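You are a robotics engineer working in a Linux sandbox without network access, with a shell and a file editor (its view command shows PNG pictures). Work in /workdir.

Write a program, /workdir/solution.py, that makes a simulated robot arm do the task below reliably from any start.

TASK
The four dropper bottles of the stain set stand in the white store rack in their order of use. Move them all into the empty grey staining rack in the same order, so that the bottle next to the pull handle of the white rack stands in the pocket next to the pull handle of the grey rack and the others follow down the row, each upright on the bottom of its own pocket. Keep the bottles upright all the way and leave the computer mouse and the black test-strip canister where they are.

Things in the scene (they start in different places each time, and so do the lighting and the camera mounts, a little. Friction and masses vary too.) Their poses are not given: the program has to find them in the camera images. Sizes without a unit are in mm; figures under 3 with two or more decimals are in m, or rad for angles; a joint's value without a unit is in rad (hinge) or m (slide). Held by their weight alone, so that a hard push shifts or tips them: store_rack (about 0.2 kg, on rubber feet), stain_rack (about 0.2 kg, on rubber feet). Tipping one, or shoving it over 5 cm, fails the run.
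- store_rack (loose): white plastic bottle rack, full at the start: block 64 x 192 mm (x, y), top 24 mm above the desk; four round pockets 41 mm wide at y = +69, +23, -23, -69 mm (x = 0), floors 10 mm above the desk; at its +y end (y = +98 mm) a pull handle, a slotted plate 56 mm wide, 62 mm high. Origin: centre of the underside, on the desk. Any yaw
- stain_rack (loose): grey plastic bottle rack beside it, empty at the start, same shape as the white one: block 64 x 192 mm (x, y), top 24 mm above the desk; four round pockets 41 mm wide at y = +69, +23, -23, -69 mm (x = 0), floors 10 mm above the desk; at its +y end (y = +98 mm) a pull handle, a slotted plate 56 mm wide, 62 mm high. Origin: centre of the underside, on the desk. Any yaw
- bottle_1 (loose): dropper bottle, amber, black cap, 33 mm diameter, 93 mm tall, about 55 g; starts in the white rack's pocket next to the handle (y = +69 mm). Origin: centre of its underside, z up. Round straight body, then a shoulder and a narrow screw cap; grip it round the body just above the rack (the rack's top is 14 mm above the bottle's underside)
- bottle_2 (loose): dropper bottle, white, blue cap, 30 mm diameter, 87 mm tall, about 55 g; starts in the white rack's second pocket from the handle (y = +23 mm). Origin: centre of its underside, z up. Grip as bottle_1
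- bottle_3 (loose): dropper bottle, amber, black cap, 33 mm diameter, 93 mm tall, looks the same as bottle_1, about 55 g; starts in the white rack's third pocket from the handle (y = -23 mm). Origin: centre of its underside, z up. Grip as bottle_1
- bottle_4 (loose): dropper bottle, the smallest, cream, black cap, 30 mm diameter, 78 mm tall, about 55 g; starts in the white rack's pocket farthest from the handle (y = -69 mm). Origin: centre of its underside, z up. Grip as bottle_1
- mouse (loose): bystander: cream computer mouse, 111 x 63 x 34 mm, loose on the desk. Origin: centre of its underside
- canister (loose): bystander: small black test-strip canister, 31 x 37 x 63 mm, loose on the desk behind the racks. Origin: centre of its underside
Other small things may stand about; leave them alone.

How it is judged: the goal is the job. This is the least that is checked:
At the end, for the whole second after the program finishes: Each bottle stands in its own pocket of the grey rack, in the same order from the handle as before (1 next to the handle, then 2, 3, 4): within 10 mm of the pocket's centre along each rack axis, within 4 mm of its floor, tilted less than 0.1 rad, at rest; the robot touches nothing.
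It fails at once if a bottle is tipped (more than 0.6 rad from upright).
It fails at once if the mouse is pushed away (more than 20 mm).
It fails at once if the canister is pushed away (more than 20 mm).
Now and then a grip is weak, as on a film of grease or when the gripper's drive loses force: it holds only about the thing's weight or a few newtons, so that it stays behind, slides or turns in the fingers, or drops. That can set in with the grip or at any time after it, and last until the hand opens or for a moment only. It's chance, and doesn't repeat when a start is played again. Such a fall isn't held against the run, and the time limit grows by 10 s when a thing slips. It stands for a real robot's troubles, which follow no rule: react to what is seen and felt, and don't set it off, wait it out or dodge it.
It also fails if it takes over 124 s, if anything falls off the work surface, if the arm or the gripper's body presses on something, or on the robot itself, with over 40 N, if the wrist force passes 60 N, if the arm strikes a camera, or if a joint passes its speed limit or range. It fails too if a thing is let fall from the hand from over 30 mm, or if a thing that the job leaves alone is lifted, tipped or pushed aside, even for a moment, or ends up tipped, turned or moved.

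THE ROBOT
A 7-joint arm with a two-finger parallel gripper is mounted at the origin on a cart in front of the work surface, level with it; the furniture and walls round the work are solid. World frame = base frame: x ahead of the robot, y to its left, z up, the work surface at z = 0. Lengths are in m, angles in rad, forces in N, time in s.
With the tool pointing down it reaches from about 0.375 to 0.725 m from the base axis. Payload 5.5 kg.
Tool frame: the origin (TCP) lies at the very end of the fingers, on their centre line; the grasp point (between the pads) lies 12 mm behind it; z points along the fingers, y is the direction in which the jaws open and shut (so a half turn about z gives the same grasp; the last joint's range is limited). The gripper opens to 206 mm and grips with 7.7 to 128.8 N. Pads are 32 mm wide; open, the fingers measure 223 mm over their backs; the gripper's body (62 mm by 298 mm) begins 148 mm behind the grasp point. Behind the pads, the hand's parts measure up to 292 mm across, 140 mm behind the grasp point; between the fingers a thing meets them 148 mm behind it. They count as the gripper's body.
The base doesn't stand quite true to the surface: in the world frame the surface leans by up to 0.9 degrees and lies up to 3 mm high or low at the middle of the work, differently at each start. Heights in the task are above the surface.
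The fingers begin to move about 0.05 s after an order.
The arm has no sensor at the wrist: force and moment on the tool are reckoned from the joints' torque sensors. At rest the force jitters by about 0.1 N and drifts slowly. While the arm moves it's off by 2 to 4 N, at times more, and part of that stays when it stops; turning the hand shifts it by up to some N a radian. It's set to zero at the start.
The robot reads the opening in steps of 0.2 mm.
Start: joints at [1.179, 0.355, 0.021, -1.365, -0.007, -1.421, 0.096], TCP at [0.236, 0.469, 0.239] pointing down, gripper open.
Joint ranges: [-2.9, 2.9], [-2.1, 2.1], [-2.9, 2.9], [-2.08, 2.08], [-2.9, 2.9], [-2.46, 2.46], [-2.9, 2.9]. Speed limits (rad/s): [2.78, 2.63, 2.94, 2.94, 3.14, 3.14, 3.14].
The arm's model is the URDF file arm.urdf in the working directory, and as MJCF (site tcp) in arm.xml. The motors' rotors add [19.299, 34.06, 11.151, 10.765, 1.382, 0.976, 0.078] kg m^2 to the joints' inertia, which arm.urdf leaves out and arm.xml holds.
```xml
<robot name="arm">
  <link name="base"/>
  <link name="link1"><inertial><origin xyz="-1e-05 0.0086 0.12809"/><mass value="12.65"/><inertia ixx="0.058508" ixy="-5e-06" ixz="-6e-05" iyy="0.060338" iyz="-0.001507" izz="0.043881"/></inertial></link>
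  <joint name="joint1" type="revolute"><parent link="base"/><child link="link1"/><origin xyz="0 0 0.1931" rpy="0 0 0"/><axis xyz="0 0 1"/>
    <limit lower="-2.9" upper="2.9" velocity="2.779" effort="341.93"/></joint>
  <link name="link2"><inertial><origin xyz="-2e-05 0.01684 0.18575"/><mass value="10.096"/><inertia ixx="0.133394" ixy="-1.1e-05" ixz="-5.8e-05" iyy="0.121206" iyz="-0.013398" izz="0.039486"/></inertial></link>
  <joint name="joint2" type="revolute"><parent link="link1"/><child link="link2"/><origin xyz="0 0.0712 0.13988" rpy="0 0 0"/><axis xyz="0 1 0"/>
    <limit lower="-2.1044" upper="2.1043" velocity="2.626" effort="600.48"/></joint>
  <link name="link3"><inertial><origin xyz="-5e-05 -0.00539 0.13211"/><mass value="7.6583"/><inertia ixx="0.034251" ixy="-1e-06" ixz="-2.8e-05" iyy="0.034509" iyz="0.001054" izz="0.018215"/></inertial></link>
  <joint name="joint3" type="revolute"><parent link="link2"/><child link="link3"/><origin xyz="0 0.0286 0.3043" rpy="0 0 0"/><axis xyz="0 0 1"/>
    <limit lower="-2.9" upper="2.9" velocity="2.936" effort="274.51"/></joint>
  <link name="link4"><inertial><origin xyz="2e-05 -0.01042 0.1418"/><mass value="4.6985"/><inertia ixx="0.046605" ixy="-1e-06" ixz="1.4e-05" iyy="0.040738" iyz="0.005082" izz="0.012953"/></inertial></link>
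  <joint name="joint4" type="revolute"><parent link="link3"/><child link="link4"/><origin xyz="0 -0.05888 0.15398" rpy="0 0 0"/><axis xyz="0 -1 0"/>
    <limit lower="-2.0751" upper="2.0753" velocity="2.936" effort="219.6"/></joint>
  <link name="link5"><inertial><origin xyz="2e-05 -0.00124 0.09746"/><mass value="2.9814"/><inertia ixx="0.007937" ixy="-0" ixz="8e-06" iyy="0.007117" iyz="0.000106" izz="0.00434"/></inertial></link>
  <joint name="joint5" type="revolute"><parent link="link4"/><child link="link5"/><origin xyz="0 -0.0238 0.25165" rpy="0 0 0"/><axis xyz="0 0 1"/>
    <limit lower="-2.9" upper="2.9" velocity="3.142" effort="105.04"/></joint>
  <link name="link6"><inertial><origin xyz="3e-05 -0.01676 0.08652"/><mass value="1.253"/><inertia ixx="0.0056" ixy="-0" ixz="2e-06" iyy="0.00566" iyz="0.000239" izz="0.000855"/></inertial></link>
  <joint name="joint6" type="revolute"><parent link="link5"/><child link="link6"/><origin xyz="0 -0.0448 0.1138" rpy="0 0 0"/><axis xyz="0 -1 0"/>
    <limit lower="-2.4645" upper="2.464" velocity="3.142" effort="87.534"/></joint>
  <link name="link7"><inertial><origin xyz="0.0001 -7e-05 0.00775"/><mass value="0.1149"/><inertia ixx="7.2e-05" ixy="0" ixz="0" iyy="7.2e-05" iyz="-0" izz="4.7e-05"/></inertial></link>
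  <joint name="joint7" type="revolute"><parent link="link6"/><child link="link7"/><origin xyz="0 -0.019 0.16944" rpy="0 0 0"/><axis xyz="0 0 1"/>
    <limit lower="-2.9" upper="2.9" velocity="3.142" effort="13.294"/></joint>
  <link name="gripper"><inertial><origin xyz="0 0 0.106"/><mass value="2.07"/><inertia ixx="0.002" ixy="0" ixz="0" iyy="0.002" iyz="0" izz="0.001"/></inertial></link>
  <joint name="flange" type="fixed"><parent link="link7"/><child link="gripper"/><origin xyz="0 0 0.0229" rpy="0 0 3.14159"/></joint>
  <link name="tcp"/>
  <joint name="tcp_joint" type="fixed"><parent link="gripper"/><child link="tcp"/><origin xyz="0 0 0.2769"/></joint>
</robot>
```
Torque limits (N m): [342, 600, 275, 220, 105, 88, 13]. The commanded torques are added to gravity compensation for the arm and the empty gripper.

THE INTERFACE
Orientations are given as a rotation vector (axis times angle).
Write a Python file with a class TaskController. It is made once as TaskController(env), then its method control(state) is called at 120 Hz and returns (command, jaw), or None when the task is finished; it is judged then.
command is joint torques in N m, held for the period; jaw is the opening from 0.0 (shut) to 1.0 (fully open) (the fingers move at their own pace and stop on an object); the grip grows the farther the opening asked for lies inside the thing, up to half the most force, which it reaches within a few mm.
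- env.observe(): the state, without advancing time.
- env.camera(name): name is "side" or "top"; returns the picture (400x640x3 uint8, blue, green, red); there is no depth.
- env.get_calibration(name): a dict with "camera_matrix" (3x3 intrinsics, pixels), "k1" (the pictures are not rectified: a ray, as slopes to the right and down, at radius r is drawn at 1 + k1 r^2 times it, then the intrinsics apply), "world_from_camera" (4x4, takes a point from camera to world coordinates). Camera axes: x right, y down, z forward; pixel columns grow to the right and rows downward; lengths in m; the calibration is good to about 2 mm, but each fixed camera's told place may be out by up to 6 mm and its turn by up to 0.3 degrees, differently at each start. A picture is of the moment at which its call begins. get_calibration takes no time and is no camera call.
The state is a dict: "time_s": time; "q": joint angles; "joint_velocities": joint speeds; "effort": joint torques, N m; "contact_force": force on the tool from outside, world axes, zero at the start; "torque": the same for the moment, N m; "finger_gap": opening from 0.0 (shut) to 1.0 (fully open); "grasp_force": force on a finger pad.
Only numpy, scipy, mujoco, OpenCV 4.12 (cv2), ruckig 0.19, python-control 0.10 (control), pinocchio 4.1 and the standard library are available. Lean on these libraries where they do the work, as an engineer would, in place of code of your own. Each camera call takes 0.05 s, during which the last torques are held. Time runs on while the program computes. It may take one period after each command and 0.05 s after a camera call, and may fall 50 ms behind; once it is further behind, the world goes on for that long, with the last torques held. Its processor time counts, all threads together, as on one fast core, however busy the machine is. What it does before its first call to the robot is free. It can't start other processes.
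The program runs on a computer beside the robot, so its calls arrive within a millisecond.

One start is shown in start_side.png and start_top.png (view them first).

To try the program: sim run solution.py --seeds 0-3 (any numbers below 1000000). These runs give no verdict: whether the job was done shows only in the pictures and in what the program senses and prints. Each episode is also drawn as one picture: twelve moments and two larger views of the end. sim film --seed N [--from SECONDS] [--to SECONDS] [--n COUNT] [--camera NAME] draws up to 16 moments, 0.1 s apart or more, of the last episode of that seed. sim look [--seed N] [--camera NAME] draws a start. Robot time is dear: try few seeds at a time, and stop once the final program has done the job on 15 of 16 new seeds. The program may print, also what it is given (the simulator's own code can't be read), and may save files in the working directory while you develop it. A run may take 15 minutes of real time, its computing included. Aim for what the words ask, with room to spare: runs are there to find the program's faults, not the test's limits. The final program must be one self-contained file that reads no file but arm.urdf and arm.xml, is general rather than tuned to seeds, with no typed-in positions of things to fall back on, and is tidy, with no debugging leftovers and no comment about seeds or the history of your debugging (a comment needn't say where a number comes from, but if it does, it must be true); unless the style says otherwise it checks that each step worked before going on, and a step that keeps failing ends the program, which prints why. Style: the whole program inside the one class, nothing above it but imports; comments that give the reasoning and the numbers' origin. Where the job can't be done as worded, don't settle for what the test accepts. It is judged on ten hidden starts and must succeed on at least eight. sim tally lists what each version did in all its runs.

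View /workdir/start_side.png

View /workdir/start_top.png

```bash
cd /workdir; ls -la; cat arm.xml; sim --help; nproc; python3 --version
```

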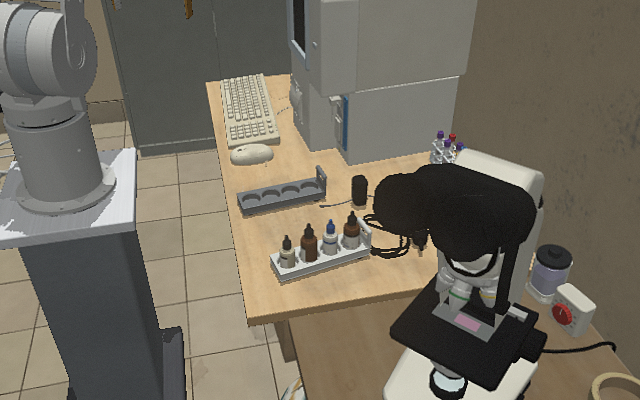

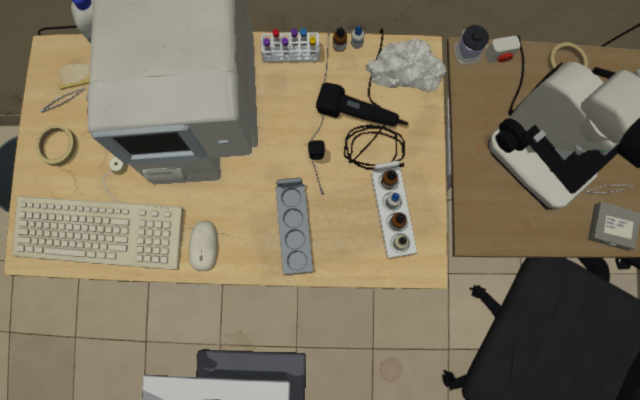

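```text
total 704
drwxr-xr-x  3 agent agent   4096 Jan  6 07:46 .
drwxr-xr-x 23 root  root    4096 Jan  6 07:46 ..
-rw-r--r--  1 agent agent   3490 Jan  1  1970 arm.urdf
-rw-r--r--  1 agent agent   2423 Jan  1  1970 arm.xml
drwxr-xr-x  2 agent agent   4096 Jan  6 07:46 pics
-rw-r--r--  1 agent agent 409040 Jan  1  1970 start_side.png
-rw-r--r--  1 agent agent 289344 Jan  1  1970 start_top.png
<mujoco model="arm">
  <compiler angle="radian" eulerseq="XYZ"/>
  <worldbody>
    <body name="link1" pos="0 0 0.1931" euler="0 0 0">
      <joint name="joint1" axis="0 0 1" range="-2.9 2.9" armature="19.3"/>
      <inertial pos="-1e-05 0.0086 0.12809" mass="12.65" fullinertia="0.058508 0.060338 0.043881 -5e-06 -6e-05 -0.001507"/>
      <body name="link2" pos="0 0.0712 0.13988" euler="0 0 0">
        <joint name="joint2" axis="0 1 0" range="-2.1044 2.1043" armature="34.1"/>
        <inertial pos="-2e-05 0.01684 0.18575" mass="10.096" fullinertia="0.133394 0.121206 0.039486 -1.1e-05 -5.8e-05 -0.013398"/>
        <body name="link3" pos="0 0.0286 0.3043" euler="0 0 0">
          <joint name="joint3" axis="0 0 1" range="-2.9 2.9" armature="11.2"/>
          <inertial pos="-5e-05 -0.00539 0.13211" mass="7.6583" fullinertia="0.034251 0.034509 0.018215 -1e-06 -2.8e-05 0.001054"/>
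          <body name="link4" pos="0 -0.05888 0.15398" euler="0 0 0">
            <joint name="joint4" axis="0 -1 0" range="-2.0751 2.0753" armature="10.8"/>
            <inertial pos="2e-05 -0.01042 0.1418" mass="4.6985" fullinertia="0.046605 0.040738 0.012953 -1e-06 1.4e-05 0.005082"/>
            <body name="link5" pos="0 -0.0238 0.25165" euler="0 0 0">
              <joint name="joint5" axis="0 0 1" range="-2.9 2.9" armature="1.38"/>
              <inertial pos="2e-05 -0.00124 0.09746" mass="2.9814" fullinertia="0.007937 0.007117 0.00434 -0 8e-06 0.000106"/>
              <body name="link6" pos="0 -0.0448 0.1138" euler="0 0 0">
                <joint name="joint6" axis="0 -1 0" range="-2.4645 2.464" armature="0.976"/>
                <inertial pos="3e-05 -0.01676 0.08652" mass="1.253" fullinertia="0.0056 0.00566 0.000855 -0 2e-06 0.000239"/>
                <body name="link7" pos="0 -0.019 0.16944" euler="0 0 0">
                  <joint name="joint7" axis="0 0 1" range="-2.9 2.9" armature="0.0776"/>
                  <inertial pos="0.0001 -7e-05 0.00775" mass="0.1149" fullinertia="7.2e-05 7.2e-05 4.7e-05 0 0 -0"/>
                  <body name="gripper" pos="0 0 0.0229" euler="0 0 3.14159">
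                    <inertial pos="0 0 0.106" mass="2.07" diaginertia="0.002 0.002 0.001"/>
                    <site name="tcp" pos="0 0 0.2769"/>
                  </body>
                </body>
              </body>
            </body>
          </body>
        </body>
      </body>
    </body>
  </worldbody>
</mujoco>usage: sim [-h] {run,look,film,tally} ...

positional arguments:
  {run,look,film,tally}

options:
  -h, --help            show this help message and exit
4
Python 3.13.15
```

```bash
cd /workdir; sim run --help; sim look --help; sim film --help; for s in 0 1 2 3 4 5; do sim look --seed $s; done; ls pics
```

```text
usage: sim run [-h] [--seeds SEEDS] [--film] program

positional arguments:
  program

options:
  -h, --help     show this help message and exit
  --seeds SEEDS
  --film
usage: sim look [-h] [--seed SEED] [--camera CAMERA]

options:
  -h, --help       show this help message and exit
  --seed SEED
  --camera CAMERA
usage: sim film [-h] [--seed SEED] [--from START] [--to STOP] [--n N]
                [--camera CAMERA]

options:
  -h, --help       show this help message and exit
  --seed SEED
  --from START
  --to STOP
  --n N
  --camera CAMERA
picture: /workdir/pics/look_1.png
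picture: /workdir/pics/look_2.png
picture: /workdir/pics/look_3.png
picture: /workdir/pics/look_4.png
picture: /workdir/pics/look_5.png
picture: /workdir/pics/look_6.png
look_1.png
look_2.png
look_3.png
look_4.png
look_5.png
look_6.png
```

```bash
cd /workdir; python3 -c "
import cv2,numpy as np
ims=[cv2.imread(f'pics/look_{i}.png') for i in range(1,7)]
print([i.shape for i in ims])
cv2.imwrite('m.png',np.vstack([np.hstack(ims[i:i+2]) for i in (0,2,4)]))"
```

View /workdir/m.png

```text
[(400, 640, 3), (400, 640, 3), (400, 640, 3), (400, 640, 3), (400, 640, 3), (400, 640, 3)]
```

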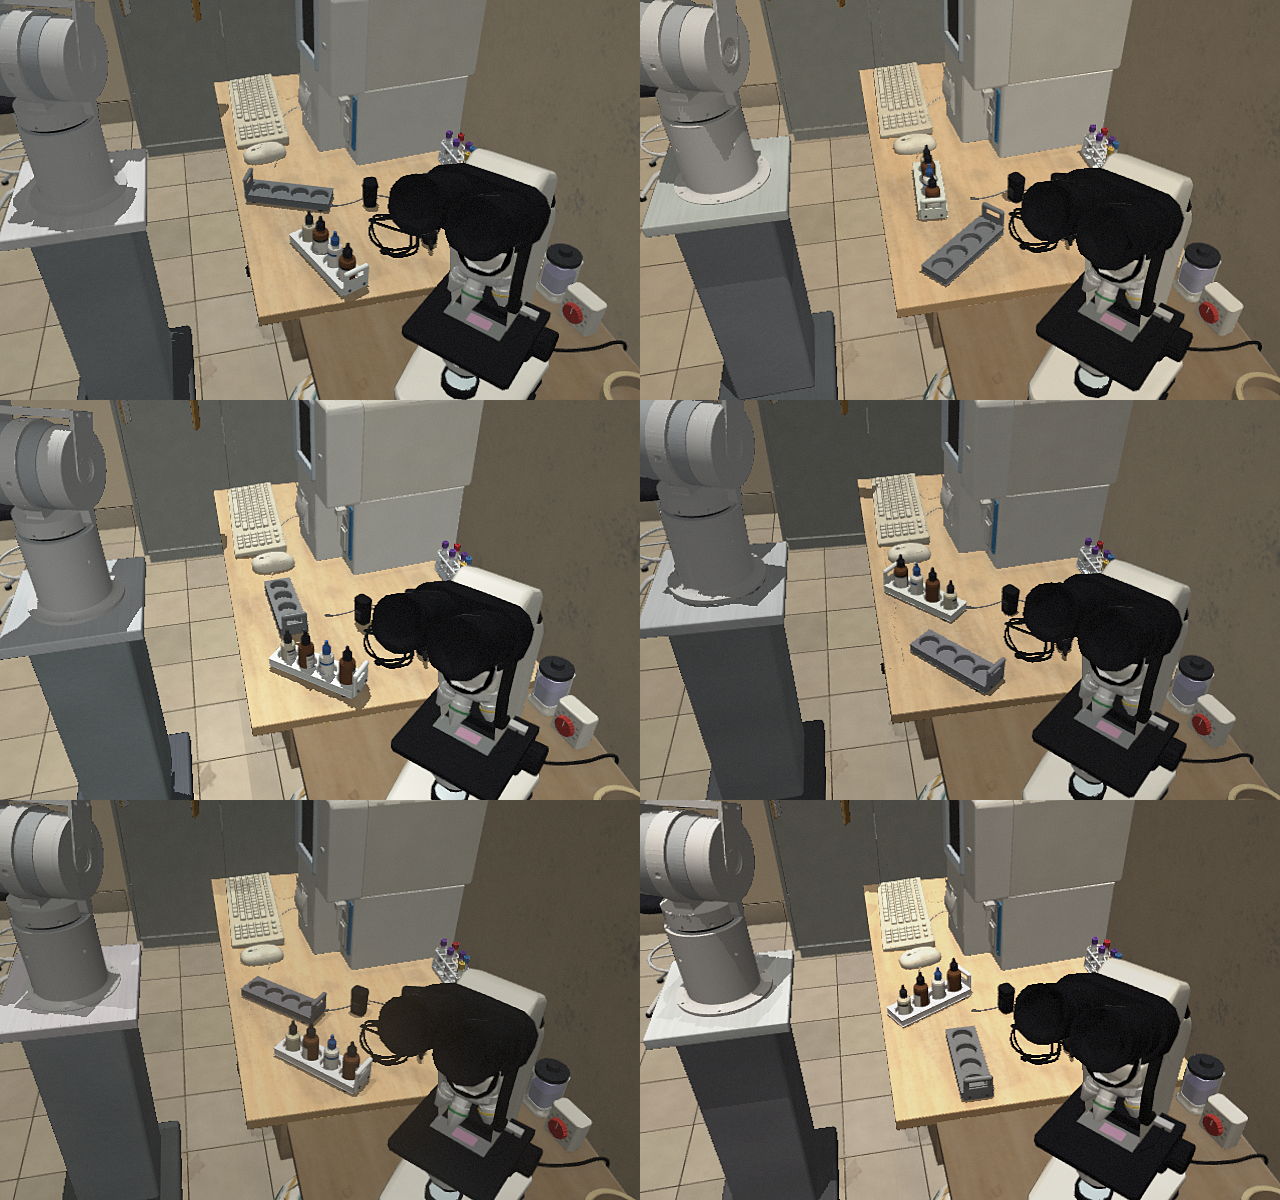

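```bash
cd /workdir; mkdir -p data dev; cat > dev/cap.py <<'E'
import numpy as np, pickle, os, time
class TaskController:
    def __init__(s, env):
        d={}
        for c in ("top","side"):
            d[c]=env.camera(c); d[c+"_cal"]=env.get_calibration(c)
        d["top2"]=env.camera("top")
        d["state"]=env.observe()
        n="data/cap_%d.pkl"%time.time_ns()
        pickle.dump(d,open(n,"wb")); print(n)
    def control(s, st): return None
E
time sim run dev/cap.py --seeds 0-11; ls data pics
```

```text
seed 0: ran (1.45 s)
  peaks (forces smoothed over 0.04 s; joint_speed as a share of its limit): {'wrist_N': 0.05, 'joint_speed': 0.0}
  printed:
    data/cap_1799221671602546600.pkl
seed 1: ran (1.45 s)
  peaks (forces smoothed over 0.04 s; joint_speed as a share of its limit): {'wrist_N': 0.04, 'joint_speed': 0.0}
  printed:
    data/cap_1799221671689438202.pkl
seed 2: ran (1.45 s)
  peaks (forces smoothed over 0.04 s; joint_speed as a share of its limit): {'wrist_N': 0.05, 'joint_speed': 0.0}
  printed:
    data/cap_1799221673693196115.pkl
seed 3: ran (1.45 s)
  peaks (forces smoothed over 0.04 s; joint_speed as a share of its limit): {'wrist_N': 0.03, 'joint_speed': 0.0}
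  printed:
    data/cap_1799221671477388841.pkl
seed 4: ran (1.45 s)
  peaks (forces smoothed over 0.04 s; joint_speed as a share of its limit): {'wrist_N': 0.06, 'joint_speed': 0.0}
  printed:
    data/cap_1799221677185340183.pkl
seed 5: ran (1.45 s)
  peaks (forces smoothed over 0.04 s; joint_speed as a share of its limit): {'wrist_N': 0.04, 'joint_speed': 0.0}
  printed:
    data/cap_1799221677034757205.pkl
seed 6: ran (1.45 s)
  peaks (forces smoothed over 0.04 s; joint_speed as a share of its limit): {'wrist_N': 0.04, 'joint_speed': 0.0}
  printed:
    data/cap_1799221678288734102.pkl
seed 7: ran (1.45 s)
  peaks (forces smoothed over 0.04 s; joint_speed as a share of its limit): {'wrist_N': 0.07, 'joint_speed': 0.0}
  printed:
    data/cap_1799221681227095604.pkl
seed 8: ran (1.45 s)
  peaks (forces smoothed over 0.04 s; joint_speed as a share of its limit): {'wrist_N': 0.05, 'joint_speed': 0.0}
  printed:
    data/cap_1799221687175761599.pkl
seed 9: ran (1.45 s)
  peaks (forces smoothed over 0.04 s; joint_speed as a share of its limit): {'wrist_N': 0.03, 'joint_speed': 0.0}
  printed:
    data/cap_1799221687237018923.pkl
seed 10: ran (1.45 s)
  peaks (forces smoothed over 0.04 s; joint_speed as a share of its limit): {'wrist_N': 0.07, 'joint_speed': 0.0}
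  printed:
    data/cap_1799221684833960134.pkl
seed 11: ran (1.45 s)
  peaks (forces smoothed over 0.04 s; joint_speed as a share of its limit): {'wrist_N': 0.06, 'joint_speed': 0.0}
  printed:
    data/cap_1799221688809908418.pkl
12 run
data:
cap_1799221671477388841.pkl
cap_1799221671602546600.pkl
cap_1799221671689438202.pkl
cap_1799221673693196115.pkl
cap_1799221677034757205.pkl
cap_1799221677185340183.pkl
cap_1799221678288734102.pkl
cap_1799221681227095604.pkl
cap_1799221684833960134.pkl
cap_1799221687175761599.pkl
cap_1799221687237018923.pkl
cap_1799221688809908418.pkl

pics:
look_1.png
look_2.png
look_3.png
look_4.png
look_5.png
look_6.png

real	0m22.925s
user	0m0.027s
sys	0m0.008s
```

```bash
cd /workdir; i=0; for t in 671602546600 671689438202 673693196115 671477388841 677185340183 677034757205 678288734102 681227095604 687175761599 687237018923 684833960134 688809908418; do mv data/cap_1799221$t.pkl data/s$i.pkl; i=$((i+1)); done
python3 -c "
import cv2,numpy as np,pickle
np.set_printoptions(precision=4,suppress=True)
D=[pickle.load(open(f'data/s{i}.pkl','rb')) for i in range(12)]
for d in D[:2]: print(d['top_cal'],d['side_cal'],d['state']); print(np.std(d['top'].astype(float)-d['top2']))
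ims=[cv2.resize(d['top'][110:310,180:470],None,fx=2,fy=2,interpolation=cv2.INTER_CUBIC) for d in D]
cv2.imwrite('m.png',np.vstack([np.hstack(ims[i:i+3]) for i in (0,3,6,9)]))
d=D[0]
cv2.imwrite('m2.png',np.vstack([cv2.resize(d['top'][140:300,230:450],None,fx=5,fy=5,interpolation=cv2.INTER_CUBIC),cv2.resize(d['side'][150:310,210:430],None,fx=5,fy=5,interpolation=cv2.INTER_CUBIC)]))"
```

View /workdir/m.png

View /workdir/m2.png

```text
{'camera_matrix': array([[625.4718,   0.    , 316.2815],
       [  0.    , 625.4718, 196.4857],
       [  0.    ,   0.    ,   1.    ]]), 'k1': -0.20925718611993763, 'world_from_camera': array([[ 0.0026, -0.9822,  0.1876,  0.2924],
       [-1.    , -0.0014,  0.0063, -0.1976],
       [-0.0059, -0.1877, -0.9822,  1.3358],
       [ 0.    ,  0.    ,  0.    ,  1.    ]])} {'camera_matrix': array([[593.0708,   0.    , 313.7938],
       [  0.    , 593.0708, 195.3758],
       [  0.    ,   0.    ,   1.    ]]), 'k1': 0.07109038800830489, 'world_from_camera': array([[ 0.9766, -0.1421,  0.1614,  0.3088],
       [-0.2139, -0.566 ,  0.7962, -1.2559],
       [-0.0218, -0.8121, -0.5831,  0.8079],
       [ 0.    ,  0.    ,  0.    ,  1.    ]])} {'time_s': 0.15, 'q': array([ 1.1785,  0.3552,  0.0213, -1.3659, -0.0073, -1.4215,  0.0955]), 'joint_velocities': array([-0.0005,  0.0001,  0.0002, -0.0001,  0.0006,  0.0007, -0.0003]), 'effort': array([ -0.0898, -64.8113,  -3.8032,  28.7304,  -2.1739,  -0.0601,
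        -0.0388]), 'contact_force': array([-0.0056,  0.0314, -0.0021]), 'torque': array([ 0.0005, -0.0105, -0.0028]), 'grasp_force': 0.0, 'finger_gap': 1.0001896887159532}
0.8202616933164641
{'camera_matrix': array([[625.4718,   0.    , 316.2815],
       [  0.    , 625.4718, 196.4857],
       [  0.    ,   0.    ,   1.    ]]), 'k1': -0.20925718611993763, 'world_from_camera': array([[-0.019 , -0.9883,  0.1515,  0.3084],
       [-0.9998,  0.0181, -0.0075, -0.1961],
       [ 0.0047, -0.1516, -0.9884,  1.3311],
       [ 0.    ,  0.    ,  0.    ,  1.    ]])} {'camera_matrix': array([[593.0708,   0.    , 313.7938],
       [  0.    , 593.0708, 195.3758],
       [  0.    ,   0.    ,   1.    ]]), 'k1': 0.07109038800830489, 'world_from_camera': array([[ 0.9805, -0.1371,  0.1406,  0.3366],
       [-0.1952, -0.6031,  0.7734, -1.2435],
       [-0.0213, -0.7858, -0.6181,  0.8403],
       [ 0.    ,  0.    ,  0.    ,  1.    ]])} {'time_s': 0.15, 'q': array([ 1.1785,  0.3552,  0.0213, -1.3659, -0.0073, -1.4215,  0.0955]), 'joint_velocities': array([-0.0001, -0.0004, -0.0003,  0.0004, -0.0004,  0.0002,  0.0003]), 'effort': array([ -0.8286, -63.6993,  -3.8812,  28.8358,  -2.2133,   0.0324,
        -0.006 ]), 'contact_force': array([ 0.0269, -0.0101, -0.0229]), 'torque': array([-0.0035,  0.0049, -0.0077]), 'grasp_force': 0.0, 'finger_gap': 1.0001896887159532}
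0.8507484874210569
```

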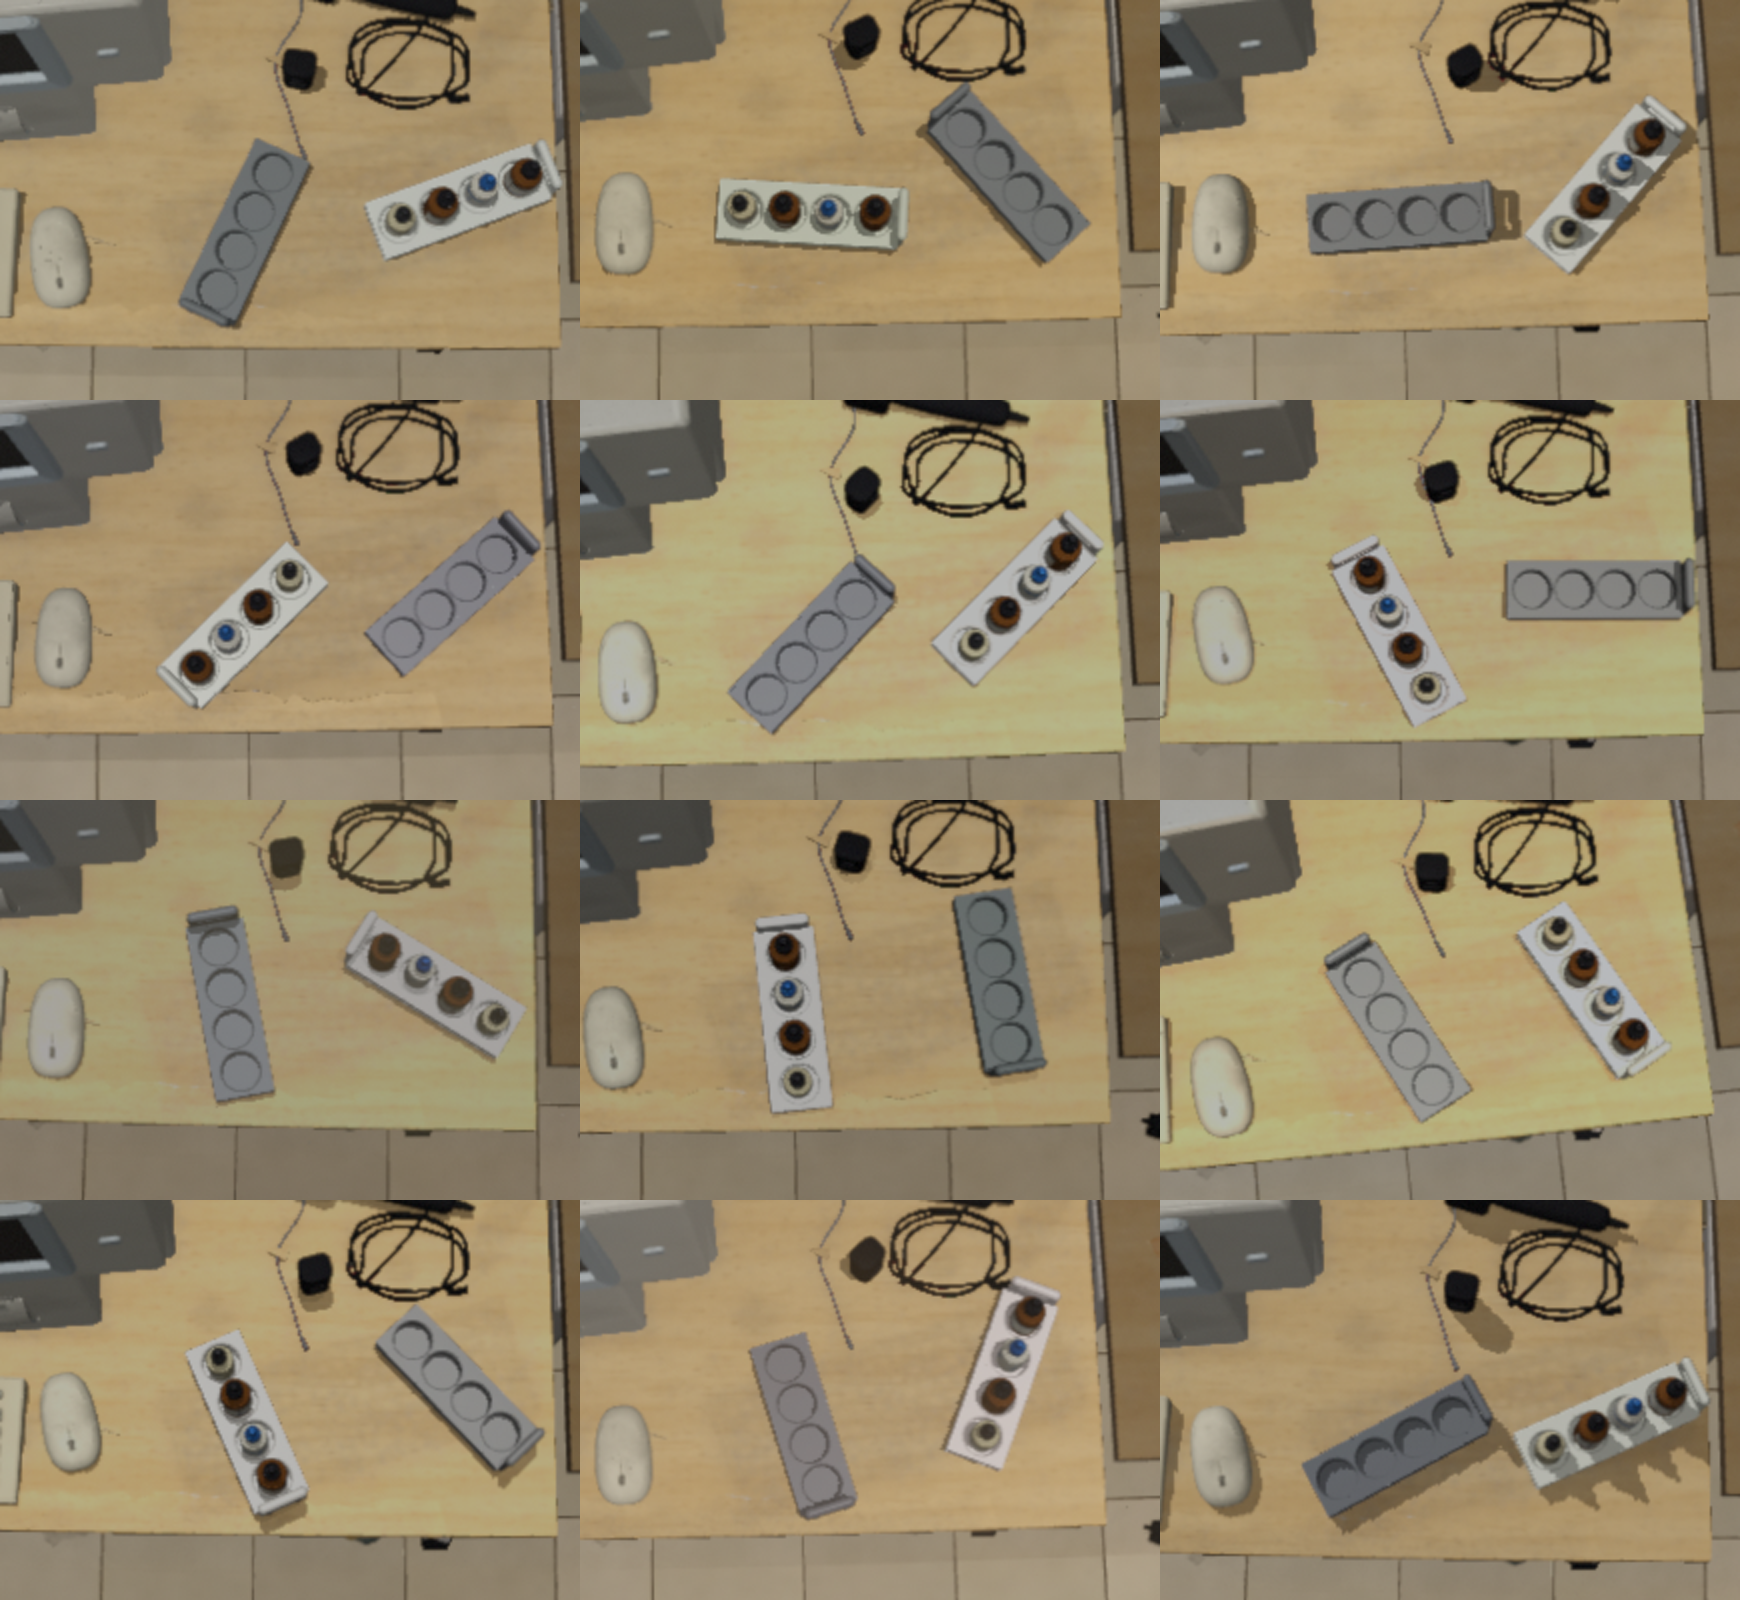

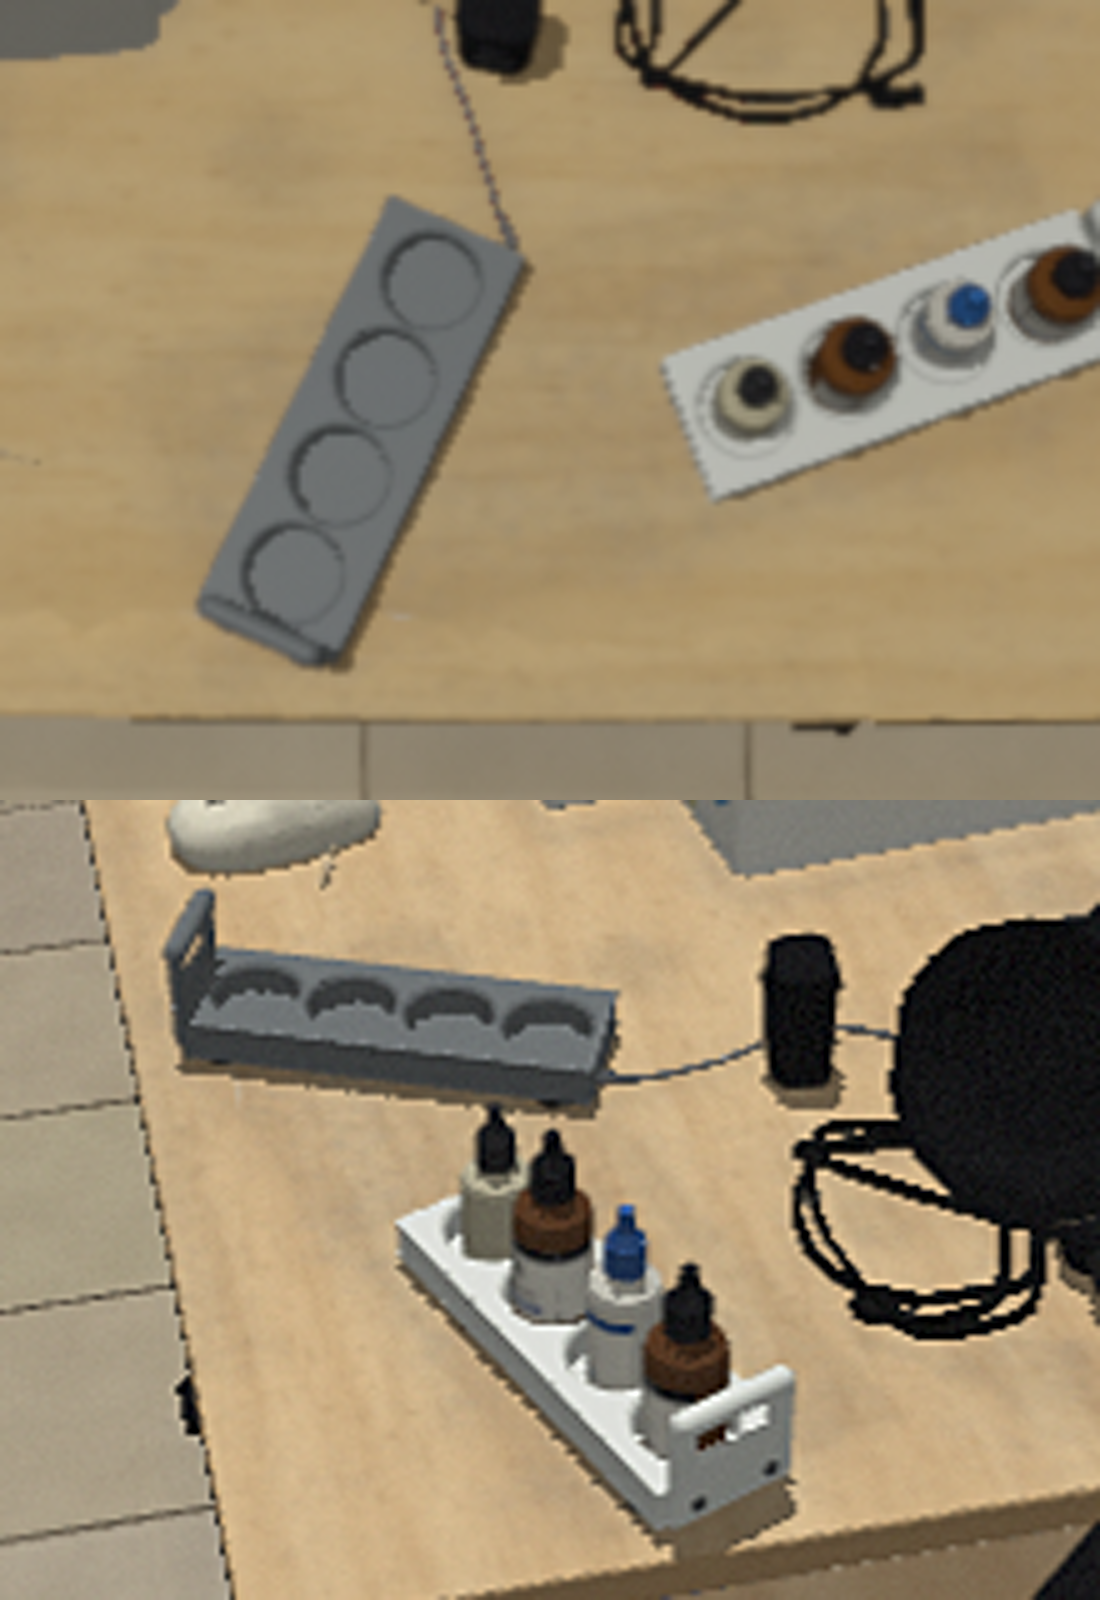

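```bash
cd /workdir; cat > dev/u.py <<'E'
import cv2,numpy as np,pickle
np.set_printoptions(precision=4,suppress=True,linewidth=160)
def load(i): return pickle.load(open(f'/workdir/data/s{i}.pkl','rb'))
def proj(c,P):
    T=c['world_from_camera'];K=c['camera_matrix']
    p=(np.asarray(P,float)-T[:3,3])@T[:3,:3]; s=p[...,:2]/p[...,2:]
    s=s*(1+c['k1']*(s**2).sum(-1,keepdims=True)); return s*K[0,0]+K[:2,2]
def ray(c,uv):
    T=c['world_from_camera'];K=c['camera_matrix']
    d=(np.array(uv,float)-K[:2,2])/K[0,0]; s=d.copy()
    for _ in range(20): s=d/(1+c['k1']*(s@s))
    r=T[:3,:3]@np.r_[s,1]; return T[:3,3],r/np.linalg.norm(r)
def tri(d,a,b):
    o1,r1=ray(d['top_cal'],a);o2,r2=ray(d['side_cal'],b)
    t=np.linalg.lstsq(np.c_[r1,-r2],o2-o1,rcond=None)[0]; return (o1+t[0]*r1+o2+t[1]*r2)/2,np.linalg.norm(o1+t[0]*r1-o2-t[1]*r2)
def onz(c,uv,z):
    o,r=ray(c,uv); return o+r*(z-o[2])/r[2]
E
cd dev; python3 -c "
from u import *
d=load(0)
out=[]
for n in ('top','side'):
    im=cv2.resize(d[n],None,fx=2.5,fy=2.5,interpolation=cv2.INTER_CUBIC)
    for x in np.arange(.3,.91,.1):
      for y in np.arange(-.7,.51,.1):
        u=(proj(d[n+'_cal'],[x,y,0])+.5)*2.5
        cv2.circle(im,tuple(int(v) for v in u),2,(0,0,255),-1); cv2.putText(im,'%.1f,%.1f'%(x,y),tuple(int(v) for v in u),0,.35,(255,0,0))
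    out.append(im)
cv2.imwrite('../m.png',np.vstack(out))
"
```

View /workdir/m.png

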